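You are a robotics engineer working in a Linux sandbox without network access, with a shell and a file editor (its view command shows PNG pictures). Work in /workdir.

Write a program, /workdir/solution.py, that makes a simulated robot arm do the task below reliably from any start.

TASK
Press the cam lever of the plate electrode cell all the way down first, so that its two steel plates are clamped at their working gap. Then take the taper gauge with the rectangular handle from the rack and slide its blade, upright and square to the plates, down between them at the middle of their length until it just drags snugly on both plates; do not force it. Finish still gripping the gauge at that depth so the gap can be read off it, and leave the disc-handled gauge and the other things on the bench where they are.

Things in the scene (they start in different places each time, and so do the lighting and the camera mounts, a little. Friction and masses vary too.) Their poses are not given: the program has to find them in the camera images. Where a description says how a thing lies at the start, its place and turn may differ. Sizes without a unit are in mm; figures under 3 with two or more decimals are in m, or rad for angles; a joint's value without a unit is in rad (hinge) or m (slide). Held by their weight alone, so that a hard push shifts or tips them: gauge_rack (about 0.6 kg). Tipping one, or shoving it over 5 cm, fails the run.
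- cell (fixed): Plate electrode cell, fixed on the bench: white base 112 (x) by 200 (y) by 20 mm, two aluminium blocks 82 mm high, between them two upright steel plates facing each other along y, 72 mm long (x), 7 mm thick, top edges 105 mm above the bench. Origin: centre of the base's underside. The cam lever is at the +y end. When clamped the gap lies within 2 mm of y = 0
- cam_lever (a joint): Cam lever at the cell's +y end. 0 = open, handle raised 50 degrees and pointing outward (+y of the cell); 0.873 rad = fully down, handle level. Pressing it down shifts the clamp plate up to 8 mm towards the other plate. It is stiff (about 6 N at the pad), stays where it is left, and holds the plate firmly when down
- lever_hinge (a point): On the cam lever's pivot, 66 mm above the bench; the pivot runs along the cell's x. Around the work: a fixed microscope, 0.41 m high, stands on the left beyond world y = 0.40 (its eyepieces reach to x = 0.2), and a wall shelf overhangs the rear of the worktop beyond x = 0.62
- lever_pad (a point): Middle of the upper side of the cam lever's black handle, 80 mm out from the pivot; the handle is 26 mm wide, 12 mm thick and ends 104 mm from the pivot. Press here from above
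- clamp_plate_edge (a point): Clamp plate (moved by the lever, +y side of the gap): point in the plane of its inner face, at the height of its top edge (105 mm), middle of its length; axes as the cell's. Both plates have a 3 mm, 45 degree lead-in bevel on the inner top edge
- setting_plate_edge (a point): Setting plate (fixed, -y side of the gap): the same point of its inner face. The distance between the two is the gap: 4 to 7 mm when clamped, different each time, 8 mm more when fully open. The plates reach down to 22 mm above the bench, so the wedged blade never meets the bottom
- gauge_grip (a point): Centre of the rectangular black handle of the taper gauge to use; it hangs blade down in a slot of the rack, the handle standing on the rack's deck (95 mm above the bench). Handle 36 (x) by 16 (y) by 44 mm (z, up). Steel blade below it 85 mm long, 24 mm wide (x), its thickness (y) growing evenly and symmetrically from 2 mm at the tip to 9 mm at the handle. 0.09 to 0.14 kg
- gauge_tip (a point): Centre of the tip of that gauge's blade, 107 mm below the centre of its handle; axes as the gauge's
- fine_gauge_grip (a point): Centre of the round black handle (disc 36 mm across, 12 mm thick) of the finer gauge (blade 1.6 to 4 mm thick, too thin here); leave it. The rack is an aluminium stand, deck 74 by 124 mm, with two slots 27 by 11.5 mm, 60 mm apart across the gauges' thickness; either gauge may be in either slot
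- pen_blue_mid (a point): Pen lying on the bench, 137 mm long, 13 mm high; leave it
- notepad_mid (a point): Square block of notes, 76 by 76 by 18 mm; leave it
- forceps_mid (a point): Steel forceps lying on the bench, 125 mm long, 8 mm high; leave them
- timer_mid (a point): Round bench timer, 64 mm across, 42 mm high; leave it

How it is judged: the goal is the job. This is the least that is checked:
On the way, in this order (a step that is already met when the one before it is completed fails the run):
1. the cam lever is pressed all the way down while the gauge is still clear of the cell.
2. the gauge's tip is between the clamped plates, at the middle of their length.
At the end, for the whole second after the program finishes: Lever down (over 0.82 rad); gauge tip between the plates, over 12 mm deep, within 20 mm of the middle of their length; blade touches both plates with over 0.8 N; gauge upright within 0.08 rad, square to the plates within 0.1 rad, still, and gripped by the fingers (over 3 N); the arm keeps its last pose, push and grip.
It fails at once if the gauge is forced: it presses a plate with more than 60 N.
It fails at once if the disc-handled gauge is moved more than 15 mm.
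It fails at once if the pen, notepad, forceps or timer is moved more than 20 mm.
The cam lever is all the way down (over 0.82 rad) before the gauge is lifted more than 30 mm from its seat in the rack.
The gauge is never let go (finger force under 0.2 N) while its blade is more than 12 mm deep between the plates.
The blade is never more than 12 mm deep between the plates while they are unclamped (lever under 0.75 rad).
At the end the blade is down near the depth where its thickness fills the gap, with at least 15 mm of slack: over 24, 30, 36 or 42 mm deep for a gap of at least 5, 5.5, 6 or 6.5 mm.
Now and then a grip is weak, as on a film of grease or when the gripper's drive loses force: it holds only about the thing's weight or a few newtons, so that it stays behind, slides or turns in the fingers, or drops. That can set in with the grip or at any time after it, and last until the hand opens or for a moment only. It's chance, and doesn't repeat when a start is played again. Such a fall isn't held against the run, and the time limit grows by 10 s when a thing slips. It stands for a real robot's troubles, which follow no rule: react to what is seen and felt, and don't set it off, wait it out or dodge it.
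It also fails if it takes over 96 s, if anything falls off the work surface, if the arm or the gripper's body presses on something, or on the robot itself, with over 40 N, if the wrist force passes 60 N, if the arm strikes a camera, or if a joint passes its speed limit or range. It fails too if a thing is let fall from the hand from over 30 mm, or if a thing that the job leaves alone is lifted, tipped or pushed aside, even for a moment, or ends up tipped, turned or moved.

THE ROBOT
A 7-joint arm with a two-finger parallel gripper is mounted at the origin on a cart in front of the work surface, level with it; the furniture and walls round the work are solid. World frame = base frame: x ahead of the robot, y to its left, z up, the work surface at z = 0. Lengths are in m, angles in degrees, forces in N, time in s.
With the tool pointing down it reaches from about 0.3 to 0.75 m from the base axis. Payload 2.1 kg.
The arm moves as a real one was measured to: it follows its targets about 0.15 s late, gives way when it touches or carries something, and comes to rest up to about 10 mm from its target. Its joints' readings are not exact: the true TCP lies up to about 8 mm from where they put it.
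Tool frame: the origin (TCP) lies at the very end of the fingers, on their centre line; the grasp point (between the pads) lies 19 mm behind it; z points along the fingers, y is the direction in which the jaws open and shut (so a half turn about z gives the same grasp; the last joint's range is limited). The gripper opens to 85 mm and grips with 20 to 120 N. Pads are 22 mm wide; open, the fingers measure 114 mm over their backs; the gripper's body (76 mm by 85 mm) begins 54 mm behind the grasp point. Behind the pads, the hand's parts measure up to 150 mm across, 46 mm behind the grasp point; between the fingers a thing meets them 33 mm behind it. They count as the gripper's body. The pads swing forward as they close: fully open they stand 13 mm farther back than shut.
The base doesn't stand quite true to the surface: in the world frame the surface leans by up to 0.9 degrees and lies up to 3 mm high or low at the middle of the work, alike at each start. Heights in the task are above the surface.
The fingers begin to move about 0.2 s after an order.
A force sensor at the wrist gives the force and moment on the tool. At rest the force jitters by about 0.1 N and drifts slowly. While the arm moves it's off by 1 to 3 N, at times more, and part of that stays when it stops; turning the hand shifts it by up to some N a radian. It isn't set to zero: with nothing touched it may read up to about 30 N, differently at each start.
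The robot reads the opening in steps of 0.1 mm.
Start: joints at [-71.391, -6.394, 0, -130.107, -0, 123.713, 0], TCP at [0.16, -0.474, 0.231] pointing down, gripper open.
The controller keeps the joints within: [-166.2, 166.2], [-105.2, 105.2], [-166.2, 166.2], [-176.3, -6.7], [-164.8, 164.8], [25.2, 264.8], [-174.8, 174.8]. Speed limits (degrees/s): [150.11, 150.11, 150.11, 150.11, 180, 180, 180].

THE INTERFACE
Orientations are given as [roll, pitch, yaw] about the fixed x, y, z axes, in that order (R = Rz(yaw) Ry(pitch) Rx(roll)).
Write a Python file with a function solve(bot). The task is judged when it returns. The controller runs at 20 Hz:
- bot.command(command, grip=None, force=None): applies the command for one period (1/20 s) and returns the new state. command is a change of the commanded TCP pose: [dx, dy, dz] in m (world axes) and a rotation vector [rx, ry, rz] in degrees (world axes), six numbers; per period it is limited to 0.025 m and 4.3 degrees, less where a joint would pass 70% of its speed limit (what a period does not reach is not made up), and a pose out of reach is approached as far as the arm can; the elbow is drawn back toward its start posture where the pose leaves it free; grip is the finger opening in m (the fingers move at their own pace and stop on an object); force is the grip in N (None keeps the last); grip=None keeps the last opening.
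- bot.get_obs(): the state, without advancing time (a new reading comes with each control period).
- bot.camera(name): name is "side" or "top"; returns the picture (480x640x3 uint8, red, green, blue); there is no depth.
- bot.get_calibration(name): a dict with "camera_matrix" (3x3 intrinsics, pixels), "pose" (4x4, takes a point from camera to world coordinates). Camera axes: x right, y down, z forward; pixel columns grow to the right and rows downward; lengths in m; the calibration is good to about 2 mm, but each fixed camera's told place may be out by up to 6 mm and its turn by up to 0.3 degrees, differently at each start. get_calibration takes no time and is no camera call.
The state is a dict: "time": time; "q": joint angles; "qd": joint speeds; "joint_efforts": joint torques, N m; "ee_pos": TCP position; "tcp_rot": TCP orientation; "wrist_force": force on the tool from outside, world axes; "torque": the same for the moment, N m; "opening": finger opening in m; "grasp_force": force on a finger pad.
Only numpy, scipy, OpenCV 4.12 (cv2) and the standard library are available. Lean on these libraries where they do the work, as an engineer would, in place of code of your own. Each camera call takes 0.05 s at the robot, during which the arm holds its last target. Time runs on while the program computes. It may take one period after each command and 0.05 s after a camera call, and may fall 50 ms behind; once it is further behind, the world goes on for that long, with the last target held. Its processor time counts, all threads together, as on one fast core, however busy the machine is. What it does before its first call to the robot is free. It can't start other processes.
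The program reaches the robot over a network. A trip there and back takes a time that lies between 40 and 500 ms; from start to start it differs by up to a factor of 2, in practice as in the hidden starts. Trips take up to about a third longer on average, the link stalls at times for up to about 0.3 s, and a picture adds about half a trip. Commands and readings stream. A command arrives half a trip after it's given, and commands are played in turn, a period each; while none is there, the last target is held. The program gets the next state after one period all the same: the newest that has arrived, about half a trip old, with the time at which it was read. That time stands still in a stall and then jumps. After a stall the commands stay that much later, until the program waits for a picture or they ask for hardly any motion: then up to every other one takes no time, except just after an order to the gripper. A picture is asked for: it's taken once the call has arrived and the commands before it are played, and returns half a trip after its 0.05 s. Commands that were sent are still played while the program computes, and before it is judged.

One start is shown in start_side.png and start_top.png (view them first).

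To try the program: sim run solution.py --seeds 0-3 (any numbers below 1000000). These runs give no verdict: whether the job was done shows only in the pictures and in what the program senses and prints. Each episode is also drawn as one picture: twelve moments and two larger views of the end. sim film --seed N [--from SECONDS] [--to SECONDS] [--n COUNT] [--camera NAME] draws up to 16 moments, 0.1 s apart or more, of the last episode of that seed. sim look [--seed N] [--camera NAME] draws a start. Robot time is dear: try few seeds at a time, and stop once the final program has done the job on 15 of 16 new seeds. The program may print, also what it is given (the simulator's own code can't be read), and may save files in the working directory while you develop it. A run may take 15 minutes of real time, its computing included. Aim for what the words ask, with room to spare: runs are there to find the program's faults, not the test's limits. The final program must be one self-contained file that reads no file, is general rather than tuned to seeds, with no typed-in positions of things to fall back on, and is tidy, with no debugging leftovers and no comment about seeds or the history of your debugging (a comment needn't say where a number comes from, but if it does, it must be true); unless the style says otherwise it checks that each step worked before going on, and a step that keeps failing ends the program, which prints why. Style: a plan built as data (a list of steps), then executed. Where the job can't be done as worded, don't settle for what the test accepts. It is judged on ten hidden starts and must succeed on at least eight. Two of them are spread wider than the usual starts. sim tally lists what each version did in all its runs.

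View /workdir/start_side.png

View /workdir/start_top.png

```bash
cd /workdir; ls -la; sim --help; sim run --help; sim look --help; sim film --help; nproc; python3 -c "import matplotlib; print(matplotlib.__version__)"
```

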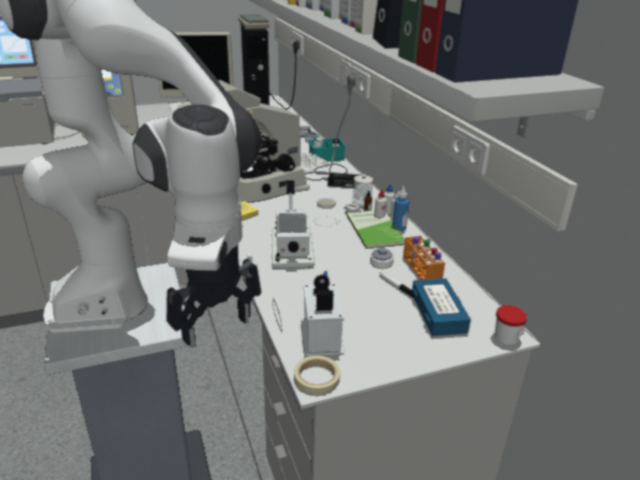

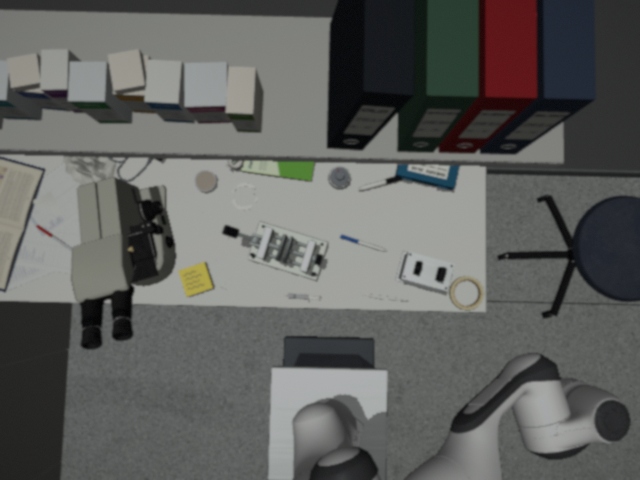

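```text
total 648
drwxr-xr-x  3 agent agent   4096 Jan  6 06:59 .
drwxr-xr-x 23 root  root    4096 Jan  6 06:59 ..
drwxr-xr-x  2 agent agent   4096 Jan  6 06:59 pics
-rw-r--r--  1 agent agent 316017 Jan  1  1970 start_side.png
-rw-r--r--  1 agent agent 331543 Jan  1  1970 start_top.png
usage: sim [-h] {run,look,film,tally} ...

positional arguments:
  {run,look,film,tally}

options:
  -h, --help            show this help message and exit
usage: sim run [-h] [--seeds SEEDS] [--film] program

positional arguments:
  program

options:
  -h, --help     show this help message and exit
  --seeds SEEDS
  --film
usage: sim look [-h] [--seed SEED] [--camera CAMERA]

options:
  -h, --help       show this help message and exit
  --seed SEED
  --camera CAMERA
usage: sim film [-h] [--seed SEED] [--from START] [--to STOP] [--n N]
                [--camera CAMERA]

options:
  -h, --help       show this help message and exit
  --seed SEED
  --from START
  --to STOP
  --n N
  --camera CAMERA
4
Traceback (most recent call last):
  File "<string>", line 1, in <module>
    import matplotlib; print(matplotlib.__version__)
    ^^^^^^^^^^^^^^^^^
ModuleNotFoundError: No module named 'matplotlib'
```

```bash
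cd /workdir; mkdir -p data; cat > grab.py <<'E'
import numpy as np, cv2, os, time, pickle
def solve(bot):
    o=bot.get_obs(); print(o)
    d={'obs':o}
    for n in ('top','side'):
        d[n]=[bot.camera(n) for _ in range(2)]; d[n+'_cal']=bot.get_calibration(n); print(d[n+'_cal'], bot.get_obs()['time'])
    k=len(os.listdir('/workdir/data'))
    pickle.dump(d,open('/workdir/data/g%02d.pkl'%k,'wb'))
E
sim run grab.py --seeds 0; sim look --seed 1; sim tally; ls pics data
```

```text
seed 0: ran (3.04 s)
  peaks (forces smoothed over 0.04 s; joint_speed as a share of its limit): {'wrist_N': 0.06, 'joint_speed': 0.0}
  printed:
    {'time': 0.0, 'q': array([-7.13919358e+01, -6.43624696e+00,  3.81532682e-03, -1.30159650e+02,
           -1.13447588e-05,  1.23702892e+02,  2.65749609e-03]), 'qd': array([-0.09767062, -0.03424186, -0.07618488, -0.00753793,  0.04792251,
            0.1508589 ,  0.02648095]), 'joint_efforts': array([-2.50029131e-01, -2.68196825e+01, -3.44707320e-01,  2.28926179e+01,
            6.55972174e-01,  2.41747098e+00, -1.21973580e-02]), 'ee_pos': array([ 0.15946296, -0.47351295,  0.23125166]), 'tcp_rot': array([ 1.79999562e+02,  2.05107366e-02, -7.13907959e+01]), 'wrist_force': array([  3.76388222,   7.31843508, -12.26375294]), 'torque': array([ 0.23348197, -0.00869265,  0.06443304]), 'grasp_force': 0.0, 'opening': 0.085386}
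    {'camera_matrix': array([[552.48726064,   0.        , 329.11789152],
           [  0.        , 552.48726064, 236.28433017],
           [  0.        ,   0.        ,   1.        ]]), 'pose': array([[ 0.0026613 , -0.99595886,  0.0897712 ,  0.39365823],
           [-0.99999431, -0.00283659, -0.00182515,  0.02174438],
           [ 0.00207241, -0.08976583, -0.99596074,  1.50770756],
           [ 0.        ,  0.        ,  0.        ,  1.        ]])} 0.7167
    {'camera_matrix': array([[561.0113559 ,   0.        , 320.3353518 ],
           [  0.        , 561.0113559 , 239.47694348],
           [  0.        ,   0.        ,   1.        ]]), 'pose': array([[ 0.93076824, -0.18895681,  0.31299489,  0.05769372],
           [-0.3654139 , -0.45277182,  0.81330828, -1.16329582],
           [-0.01196487, -0.8713742 , -0.49047308,  0.79740976],
           [ 0.        ,  0.        ,  0.        ,  1.        ]])} 1.6083
1 run
picture: /workdir/pics/look_1.png
version 1, grab.py: 1 runs, on seeds 0; peak wrist force 0 N, highest fall 0 mm, largest shift of a thing to be left alone 0 mm
The program as it stands hasn't run.
data:
g00.pkl

pics:
look_1.png
```

View /workdir/pics/look_1.png

```bash
cd /workdir; for s in 2 3 ; do sim look --seed $s --camera top; done; ls pics; python3 -c "
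import cv2,glob
for f in glob.glob('pics/*'): print(f,cv2.imread(f).shape)
import pickle,numpy as np
d=pickle.load(open('data/g00.pkl','rb'))
print(np.std(d['top'][0].astype(float)-d['top'][1]))
a=cv2.resize(d['top'][0][150:320,180:500],None,fx=4,fy=4,interpolation=cv2.INTER_CUBIC)
b=cv2.resize(d['side'][0][170:400,200:520],None,fx=4,fy=4,interpolation=cv2.INTER_CUBIC)
cv2.imwrite('v.png',np.vstack([a,b])[...,::-1])
"
```

View /workdir/v.png

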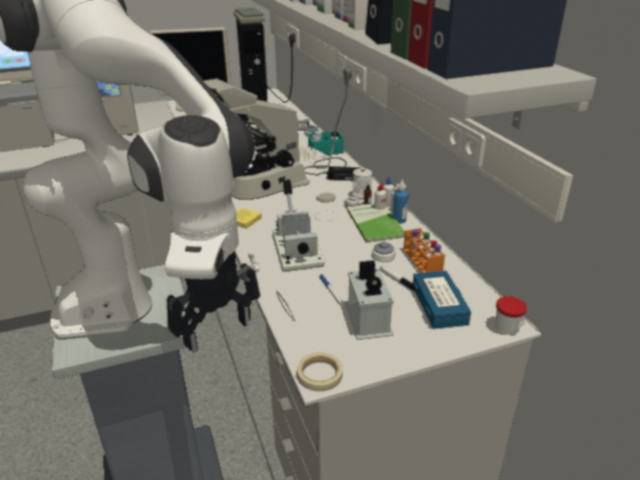

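```text
picture: /workdir/pics/look_2.png
picture: /workdir/pics/look_3.png
look_1.png
look_2.png
look_3.png
pics/look_3.png (480, 640, 3)
pics/look_1.png (480, 640, 3)
pics/look_2.png (480, 640, 3)
0.8965473977366767
```

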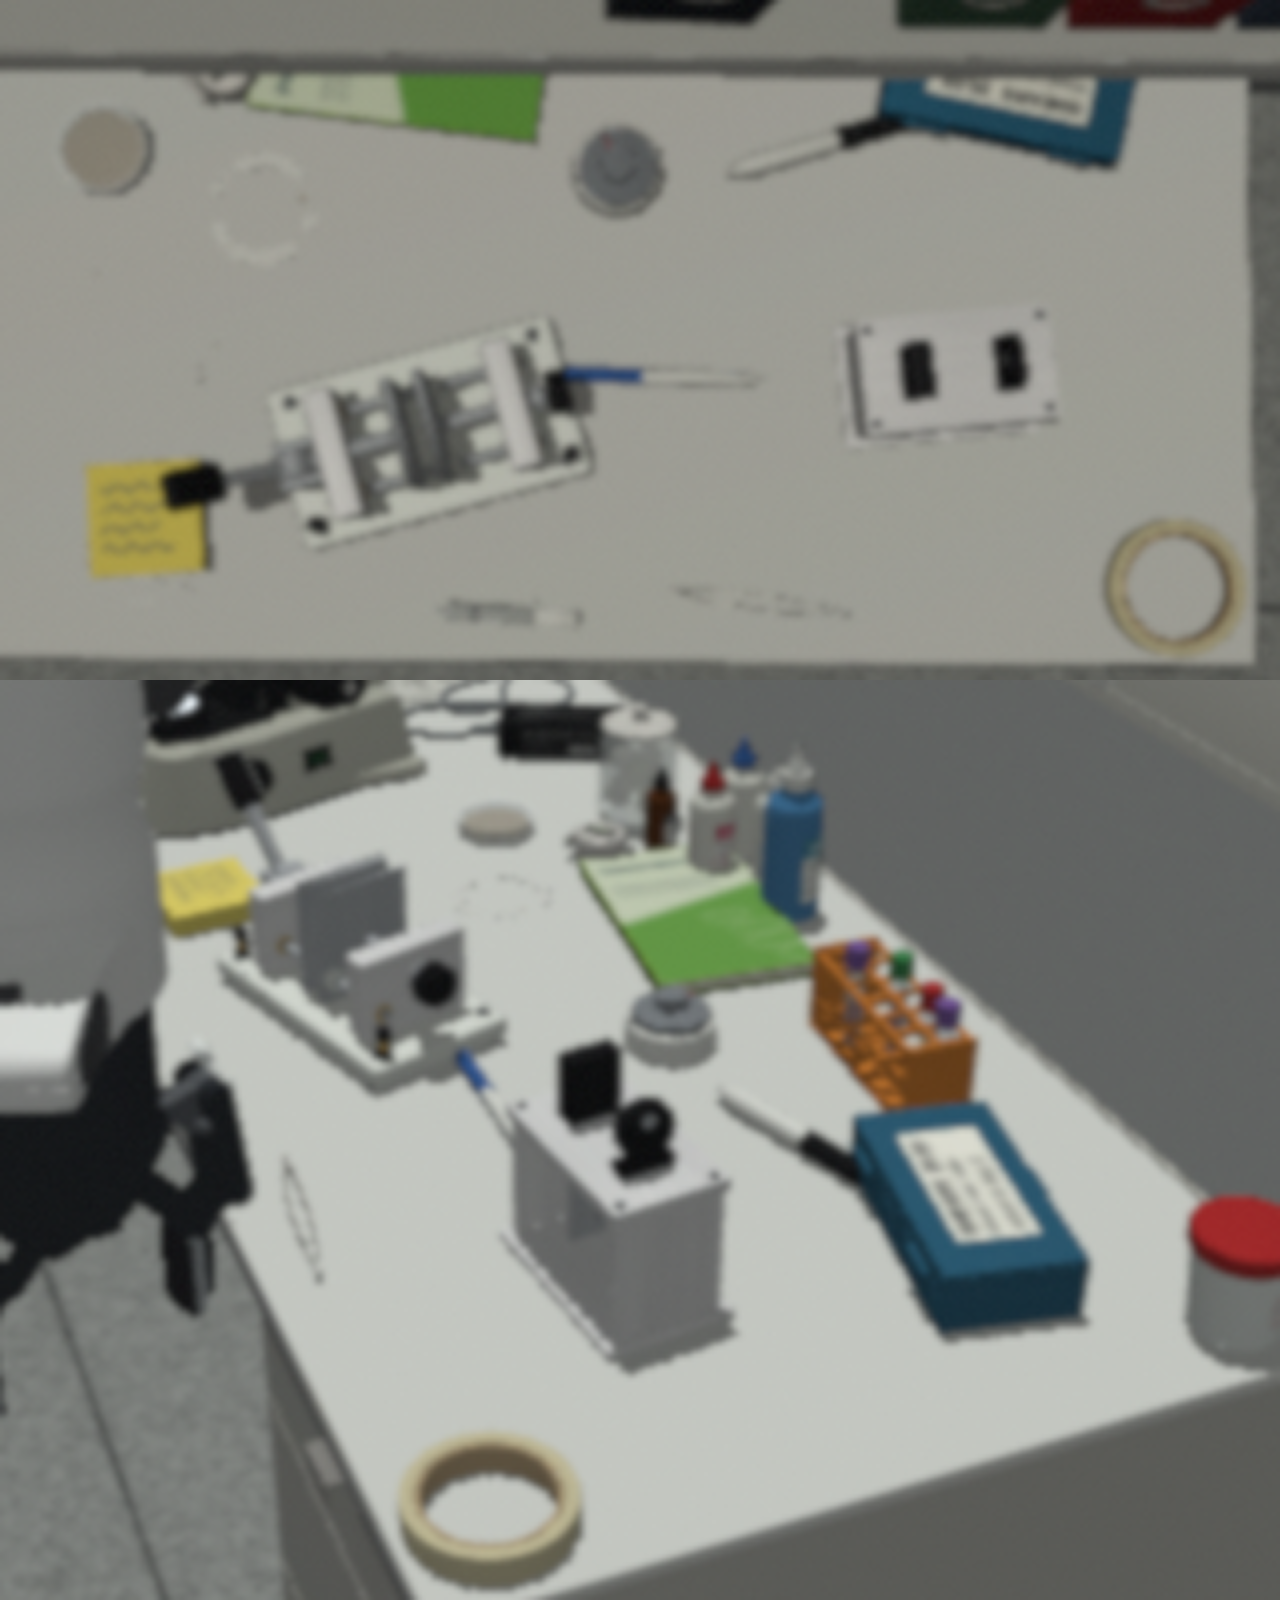

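```bash
cd /workdir; cat > grab.py <<'E'
import numpy as np, cv2, os, time, pickle
def solve(bot):
    o=bot.get_obs()
    d={'obs':o}
    for n in ('top','side'):
        d[n]=[bot.camera(n)]; d[n+'_cal']=bot.get_calibration(n)
    k='%08d'%int(abs(o['wrist_force'][0])*1e6)
    print(k,bot.get_obs()['time'],d['top_cal']['pose'][:3,3],d['side_cal']['pose'][:3,3])
    pickle.dump(d,open('/workdir/data/t%s.pkl'%k,'wb'))
E
sim run grab.py --seeds 1-13 | tee grab.log | grep -v -e peaks -e printed; python3 - <<'E'
import re,os
s=open('grab.log').read()
for m in re.finditer(r'seed (\d+):.*?printed:\s+(\d{8})',s,re.S): os.rename('data/t%s.pkl'%m[2],'data/g%02d.pkl'%int(m[1]))
import pickle,cv2,numpy as np,glob
A=[];B=[]
for f in sorted(glob.glob('data/g*'))[1:13]:
    d=pickle.load(open(f,'rb'))
    A.append(cv2.resize(d['top'][0][140:330,170:510],None,fx=1.8,fy=1.8,interpolation=cv2.INTER_CUBIC))
    B.append(cv2.resize(d['side'][0][160:400,200:440],None,fx=2,fy=2,interpolation=cv2.INTER_CUBIC))
cv2.imwrite('v.png',np.vstack([np.hstack(A[i:i+3]) for i in range(0,12,3)])[...,::-1])
cv2.imwrite('v2.png',np.vstack([np.hstack(B[i:i+4]) for i in range(0,12,4)])[...,::-1])
E
```

View /workdir/v.png

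View /workdir/v2.png

```text
seed 1: ran (1.92 s)
    01113113 0.5 [0.39347598 0.0110515  1.50322739] [ 0.07506036 -1.15829232  0.82077163]
seed 2: ran (2.11 s)
    00280662 0.6917 [0.37948106 0.00354165 1.5319718 ] [ 0.08018471 -1.16334747  0.81590855]
seed 3: ran (2.32 s)
    03436078 0.8333 [0.3947778  0.00311297 1.5270304 ] [ 0.05716891 -1.16580594  0.81239297]
seed 4: ran (1.96 s)
    08514321 0.575 [0.39569747 0.00925649 1.49984648] [ 0.06407276 -1.15702166  0.82123132]
seed 5: ran (2.12 s)
    01709745 0.725 [0.36983972 0.00945629 1.52961634] [ 0.08614649 -1.1684935   0.80675916]
seed 6: ran (1.91 s)
    03855001 0.525 [ 0.37761108 -0.00926688  1.53059607] [ 0.06031711 -1.16834395  0.82165721]
seed 7: ran (2.05 s)
    02035901 0.65 [0.39482628 0.01997544 1.49995637] [ 0.05954649 -1.18231454  0.79169372]
seed 8: ran (2.27 s)
    00130505 0.8167 [0.36878688 0.01590544 1.52145909] [ 0.08603395 -1.15518629  0.81466609]
seed 9: ran (2.09 s)
    03813619 0.6583 [0.36746669 0.00466492 1.5268428 ] [ 0.07640395 -1.18302718  0.80451479]
seed 10: ran (2.1 s)
    02417788 0.6917 [0.38241615 0.00573507 1.53349425] [ 0.07230341 -1.14304496  0.7973831 ]
seed 11: ran (2.07 s)
    05698929 0.6583 [0.37102329 0.00796379 1.50095178] [ 0.06291125 -1.16598365  0.80250586]
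seed 12: ran (1.94 s)
    02906354 0.55 [0.37440207 0.00171653 1.53260871] [ 0.08041109 -1.17484202  0.81741489]
seed 13: ran (2.03 s)
    01770655 0.6167 [ 0.39378299 -0.00458846  1.50980859] [ 0.08474322 -1.18105856  0.80207989]
13 run
```

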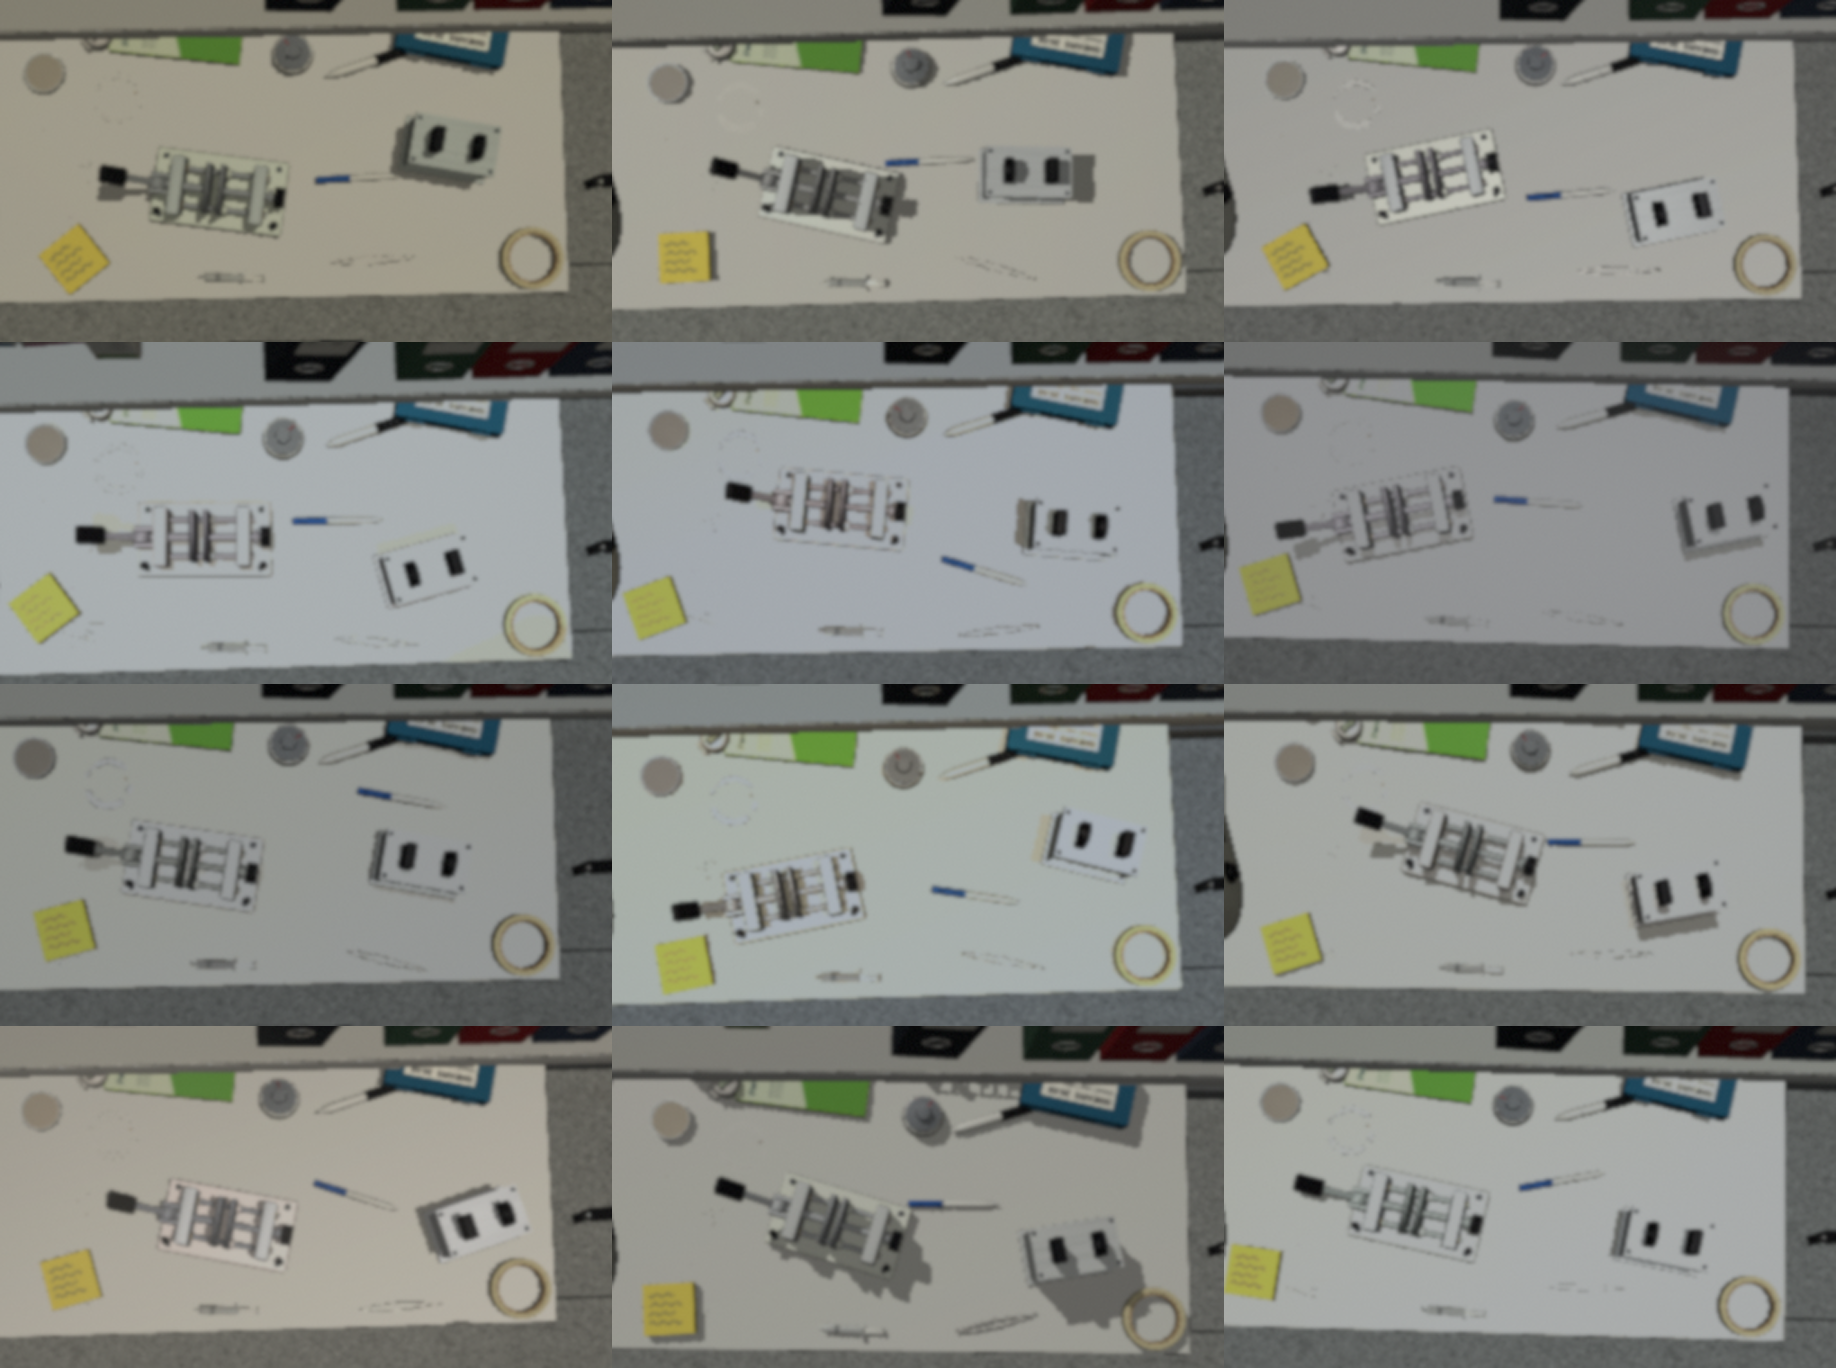

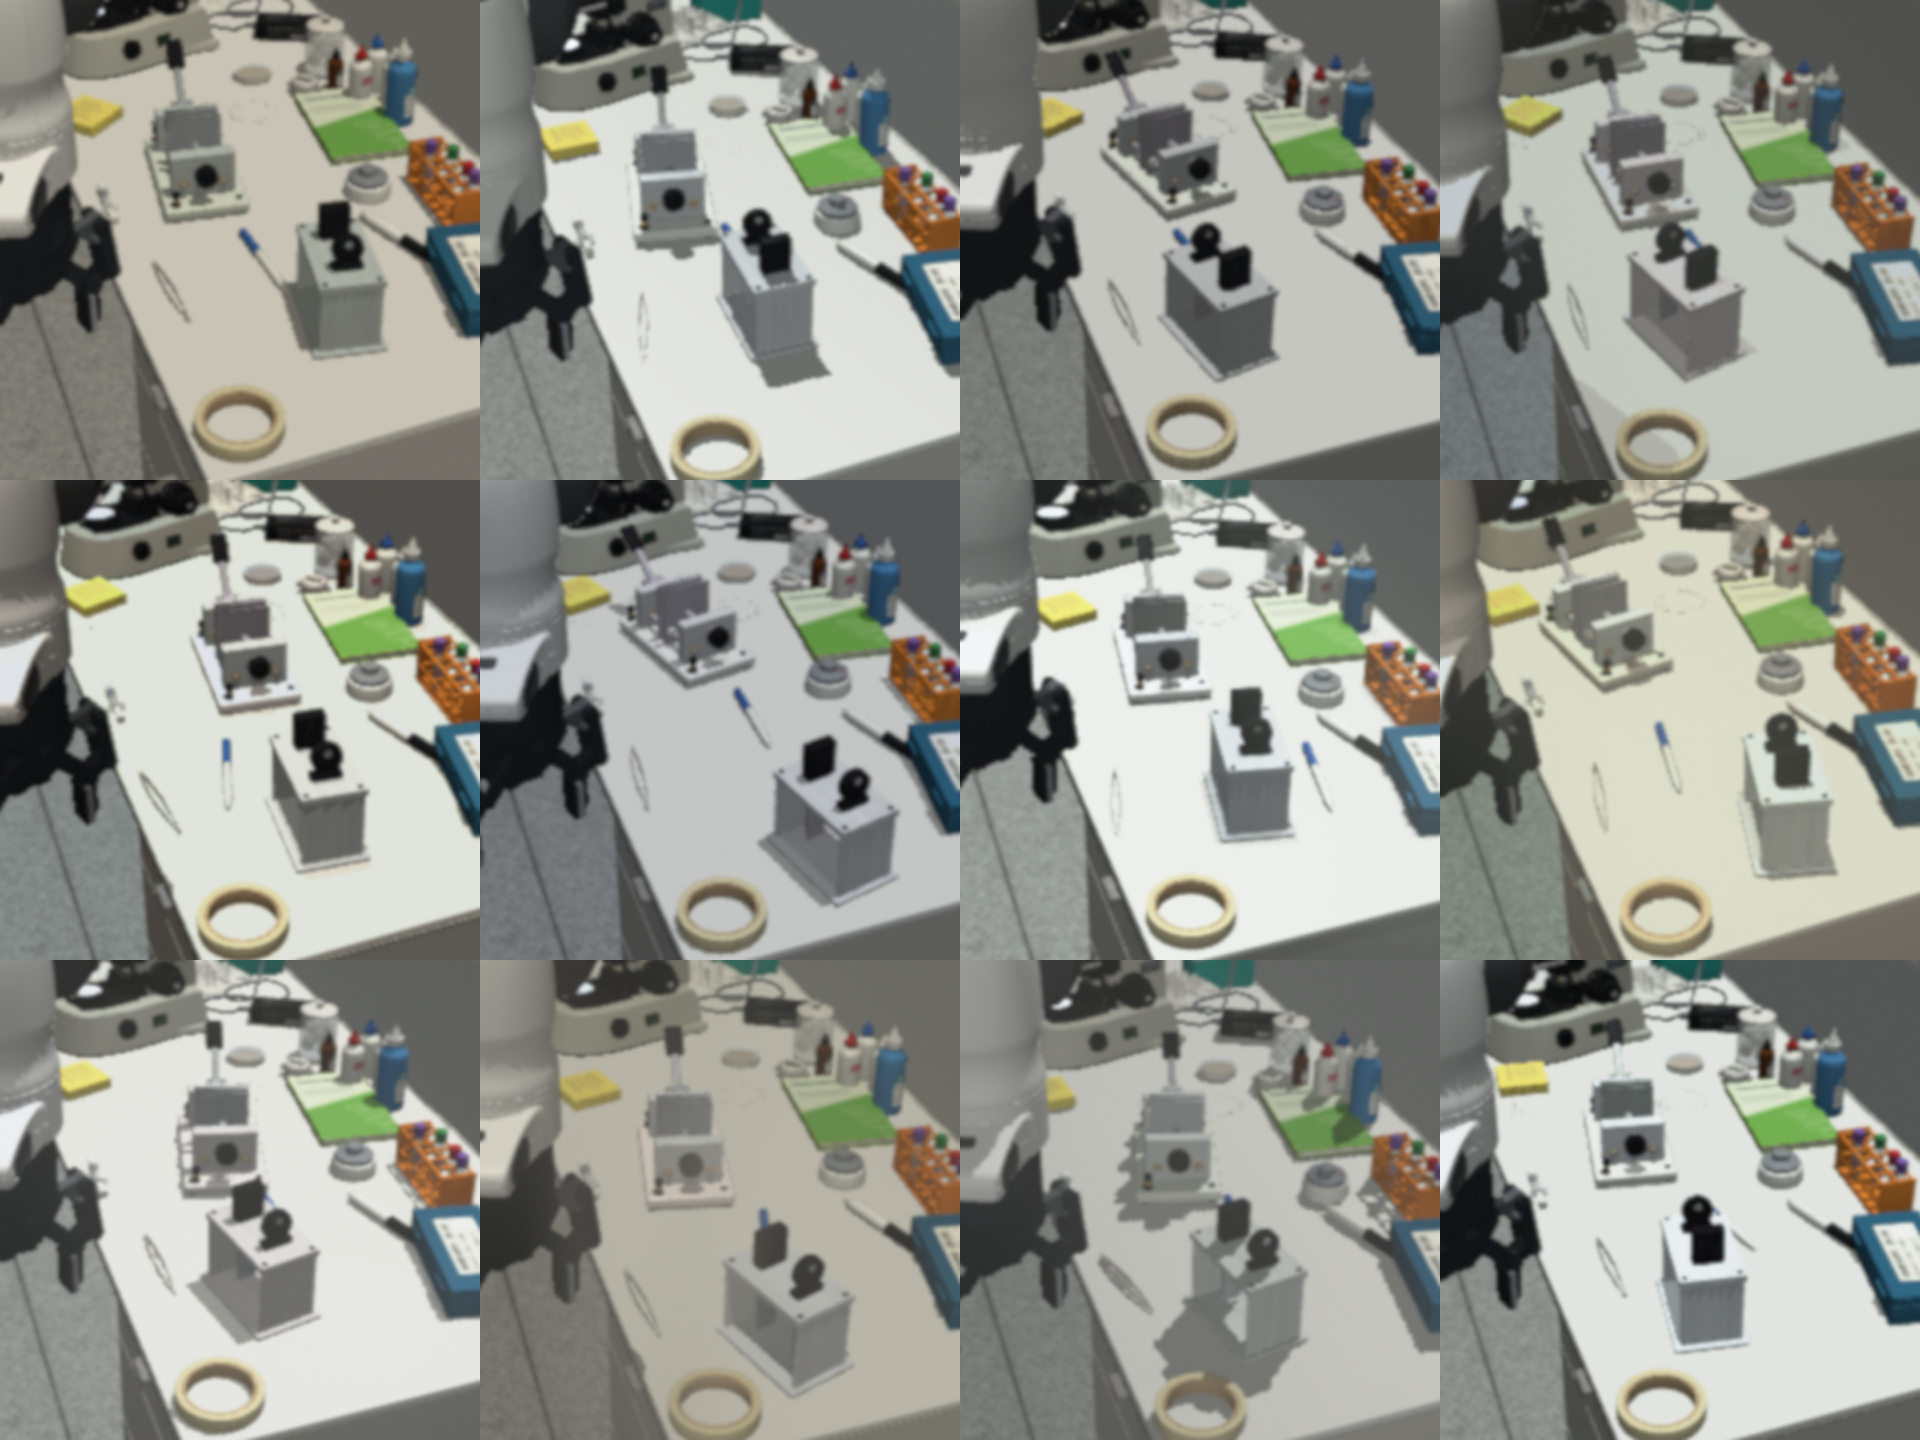

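```bash
cd /workdir; cat > blobs.py <<'E'
import pickle,cv2,numpy as np,glob
np.set_printoptions(precision=4,suppress=True,linewidth=170)
def back(c,uv,z):
    d=c['pose'][:3,:3]@np.linalg.solve(c['camera_matrix'],[*uv,1]);o=c['pose'][:3,3]
    return o+d*(z-o[2])/d[2]
def proj(c,P):
    Q=(P-c['pose'][:3,3])@c['pose'][:3,:3]; Q=Q@c['camera_matrix'].T
    return Q[...,:2]/Q[...,2:]
if __name__=='__main__':
  for f in sorted(glob.glob('data/g*')):
    d=pickle.load(open(f,'rb'));g=d['top'][0].max(2).astype(np.float32);c=d['top_cal']
    bg=cv2.medianBlur(d['top'][0].max(2),41)
    n,l,st,ce=cv2.connectedComponentsWithStats((g<0.5*bg).astype(np.uint8))
    print(f)
    for i in range(1,n):
        p=back(c,ce[i],.12)
        if .3<p[0]<.58 and -.45<p[1]<.36 and st[i,4]>8: print('  ',p,st[i,4],g[l==i].min()/bg[l==i].mean())
E
python3 blobs.py; python3 - <<'E'
import pickle,cv2,numpy as np
d=pickle.load(open('/workdir/data/g04.pkl','rb'));e=pickle.load(open('/workdir/data/g03.pkl','rb'))
r=lambda a:cv2.resize(a,(900,600),interpolation=cv2.INTER_CUBIC)
cv2.imwrite('/workdir/v.png',np.vstack([np.hstack([r(d['top'][0][208:288,208:328]),r(d['top'][0][225:305,360:480])]),np.hstack([r(e['side'][0][178:278,235:385]),r(e['side'][0][262:352,270:405])])])[...,::-1])
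E
```

View /workdir/v.png

```text
data/g00.pkl
   [ 0.5099 -0.2404  0.12  ] 82 0.07006369426751592
   [ 0.5041 -0.1825  0.12  ] 93 0.12738853503184713
   [0.4901 0.0419 0.12  ] 78 0.10905502097211942
   [0.4849 0.1417 0.12  ] 13 0.43355914538822304
   [0.4685 0.1181 0.12  ] 10 0.4731182795698925
   [0.4412 0.1222 0.12  ] 46 0.42002739309085374
   [0.4301 0.2713 0.12  ] 135 0.05774989305575361
data/g01.pkl
   [ 0.5263 -0.1656  0.12  ] 72 0.3987609124190369
   [ 0.5304 -0.2066  0.12  ] 111 0.08644859813084112
   [ 0.5185 -0.2642  0.12  ] 101 0.04763188034763862
   [0.4877 0.2445 0.12  ] 147 0.06279099568578873
   [0.4569 0.1137 0.12  ] 42 0.41498881431767337
   [0.4517 0.0151 0.12  ] 62 0.097771236333053
   [0.4375 0.1845 0.12  ] 9 0.2907588279489106
data/g02.pkl
   [0.5185 0.255  0.12  ] 131 0.030293219868652296
   [0.5138 0.1482 0.12  ] 31 0.39571614019904805
   [ 0.5036 -0.1517  0.12  ] 88 0.0855455021311598
   [ 0.5015 -0.2121  0.12  ] 107 0.1372674791533034
   [ 0.468  -0.4349  0.12  ] 31 0.190430003233107
   [0.466  0.1604 0.12  ] 29 0.3922512608895002
   [0.4576 0.0251 0.12  ] 77 0.13335899162898104
   [0.46   0.1281 0.12  ] 18 0.39076212471131644
   [0.4549 0.1106 0.12  ] 9 0.41860465116279066
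   [0.4608 0.1958 0.12  ] 10 0.29535864978902954
   [0.4222 0.0367 0.12  ] 12 0.27132579650565264
data/g03.pkl
   [0.4931 0.1095 0.12  ] 42 0.37595106668655826
   [0.5166 0.0324 0.12  ] 54 0.1673938002296211
   [0.491  0.1258 0.12  ] 56 0.3368134362233318
   [0.4739 0.2666 0.12  ] 158 0.0880503144654088
   [ 0.4697 -0.4417  0.12  ] 32 0.15941547658585187
   [ 0.4514 -0.2636  0.12  ] 96 0.12796750031737972
   [ 0.44   -0.2046  0.12  ] 69 0.0853809439632314
data/g04.pkl
   [0.4916 0.1263 0.12  ] 68 0.31700123679954334
   [0.5129 0.1073 0.12  ] 21 0.38718173836698855
   [0.5043 0.2709 0.12  ] 147 0.08479790793369996
   [0.4942 0.0289 0.12  ] 54 0.13260730301089044
   [0.4783 0.1093 0.12  ] 33 0.34401544401544404
   [ 0.4501 -0.232   0.12  ] 96 0.11876988335100742
   [ 0.4359 -0.1738  0.12  ] 70 0.09127954360228199
data/g05.pkl
   [0.5458 0.2316 0.12  ] 125 0.06979341150195421
   [0.5142 0.1019 0.12  ] 54 0.32867883995703545
   [0.5143 0.0025 0.12  ] 54 0.14669129631641856
   [ 0.49   -0.1842  0.12  ] 61 0.33634375891244417
   [0.5016 0.0863 0.12  ] 21 0.35847299813780265
   [ 0.4934 -0.2238  0.12  ] 97 0.14046096295402435
   [ 0.4871 -0.2821  0.12  ] 88 0.05774657129732923
data/g06.pkl
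   [0.5186 0.0718 0.12  ] 44 0.3306199123356293
   [ 0.5166 -0.3526  0.12  ] 84 0.2598925256472887
   [ 0.4912 -0.2534  0.12  ] 63 0.42686599268659925
   [ 0.5043 -0.2945  0.12  ] 95 0.3052877592754893
   [0.471  0.3091 0.12  ] 128 0.25200872665354124
   [ 0.4663 -0.4438  0.12  ] 18 0.4007858546168959
data/g07.pkl
   [0.5164 0.269  0.12  ] 159 0.059639909977494375
   [ 0.496  -0.1448  0.12  ] 46 0.3973509933774834
   [0.4869 0.1297 0.12  ] 72 0.3047158403869407
   [ 0.4963 -0.184   0.12  ] 102 0.12735756062298745
   [0.4804 0.1146 0.12  ] 48 0.3268270540172492
   [ 0.4852 -0.242   0.12  ] 88 0.052980132450331126
   [0.4762 0.0344 0.12  ] 59 0.13436574812115692
data/g08.pkl
   [ 0.5337 -0.2253  0.12  ] 36 0.41714285714285715
   [ 0.5367 -0.2664  0.12  ] 78 0.06857142857142857
   [ 0.5217 -0.3251  0.12  ] 107 0.08571428571428572
   [0.4567 0.1606 0.12  ] 75 0.3306485799067401
   [0.4792 0.0642 0.12  ] 62 0.14316061697607832
   [0.4781 0.1434 0.12  ] 10 0.42659974905897113
   [0.4465 0.1407 0.12  ] 31 0.3744715119790618
   [0.4441 0.297  0.12  ] 131 0.05715033592182184
data/g09.pkl
   [0.5636 0.2252 0.12  ] 131 0.060042167018058486
   [0.5161 0.0905 0.12  ] 49 0.36040688575899843
   [0.5311 0.0677 0.12  ] 11 0.42996742671009774
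   [0.5008 0.0773 0.12  ] 26 0.3947603453408753
   [ 0.4974 -0.0042  0.12  ] 61 0.13321547420965058
   [ 0.4719 -0.2522  0.12  ] 85 0.065947242206235
   [ 0.4491 -0.1561  0.12  ] 54 0.35669502910882217
   [ 0.4617 -0.1939  0.12  ] 94 0.13083244962884413
data/g10.pkl
   [0.5046 0.2228 0.12  ] 128 0.28544880133804124
   [ 0.473  -0.3234  0.12  ] 97 0.1133707339878448
   [ 0.4645 -0.4303  0.12  ] 30 0.16803953871499175
   [ 0.4459 -0.2264  0.12  ] 77 0.4168026101141925
   [ 0.4553 -0.2677  0.12  ] 104 0.18429504928563517
   [ 0.4515 -0.0095  0.12  ] 47 0.2871807405596969
   [0.4483 0.0918 0.12  ] 13 0.46153846153846156
data/g11.pkl
   [0.5313 0.2442 0.12  ] 140 0.045454545454545456
   [0.5206 0.1339 0.12  ] 14 0.43707317073170737
   [0.4681 0.1819 0.12  ] 14 0.2377358490566038
   [0.4621 0.0129 0.12  ] 52 0.13648293963254593
   [ 0.46   -0.2716  0.12  ] 92 0.07179087007413187
   [ 0.4502 -0.2134  0.12  ] 102 0.12252685132843413
   [ 0.4536 -0.4318  0.12  ] 32 0.175540496934495
data/g12.pkl
   [0.5201 0.2894 0.12  ] 148 0.06395348837209303
   [0.4844 0.1476 0.12  ] 57 0.36620829576194774
   [0.499  0.1253 0.12  ] 10 0.40404040404040403
   [0.4673 0.1336 0.12  ] 29 0.37146643109540634
   [ 0.4629 -0.1614  0.12  ] 29 0.45348837209302323
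   [0.4697 0.0512 0.12  ] 56 0.12972517637148573
   [ 0.4635 -0.1994  0.12  ] 76 0.0526964560862866
   [ 0.4528 -0.2587  0.12  ] 102 0.09887666077436277
data/g13.pkl
   [0.5558 0.2762 0.12  ] 133 0.2709677419354839
   [0.5164 0.0368 0.12  ] 46 0.3
   [ 0.4743 -0.1997  0.12  ] 67 0.2630809971692083
   [ 0.4724 -0.4345  0.12  ] 24 0.3487450462351387
   [ 0.4587 -0.2581  0.12  ] 98 0.2680091988314998
```

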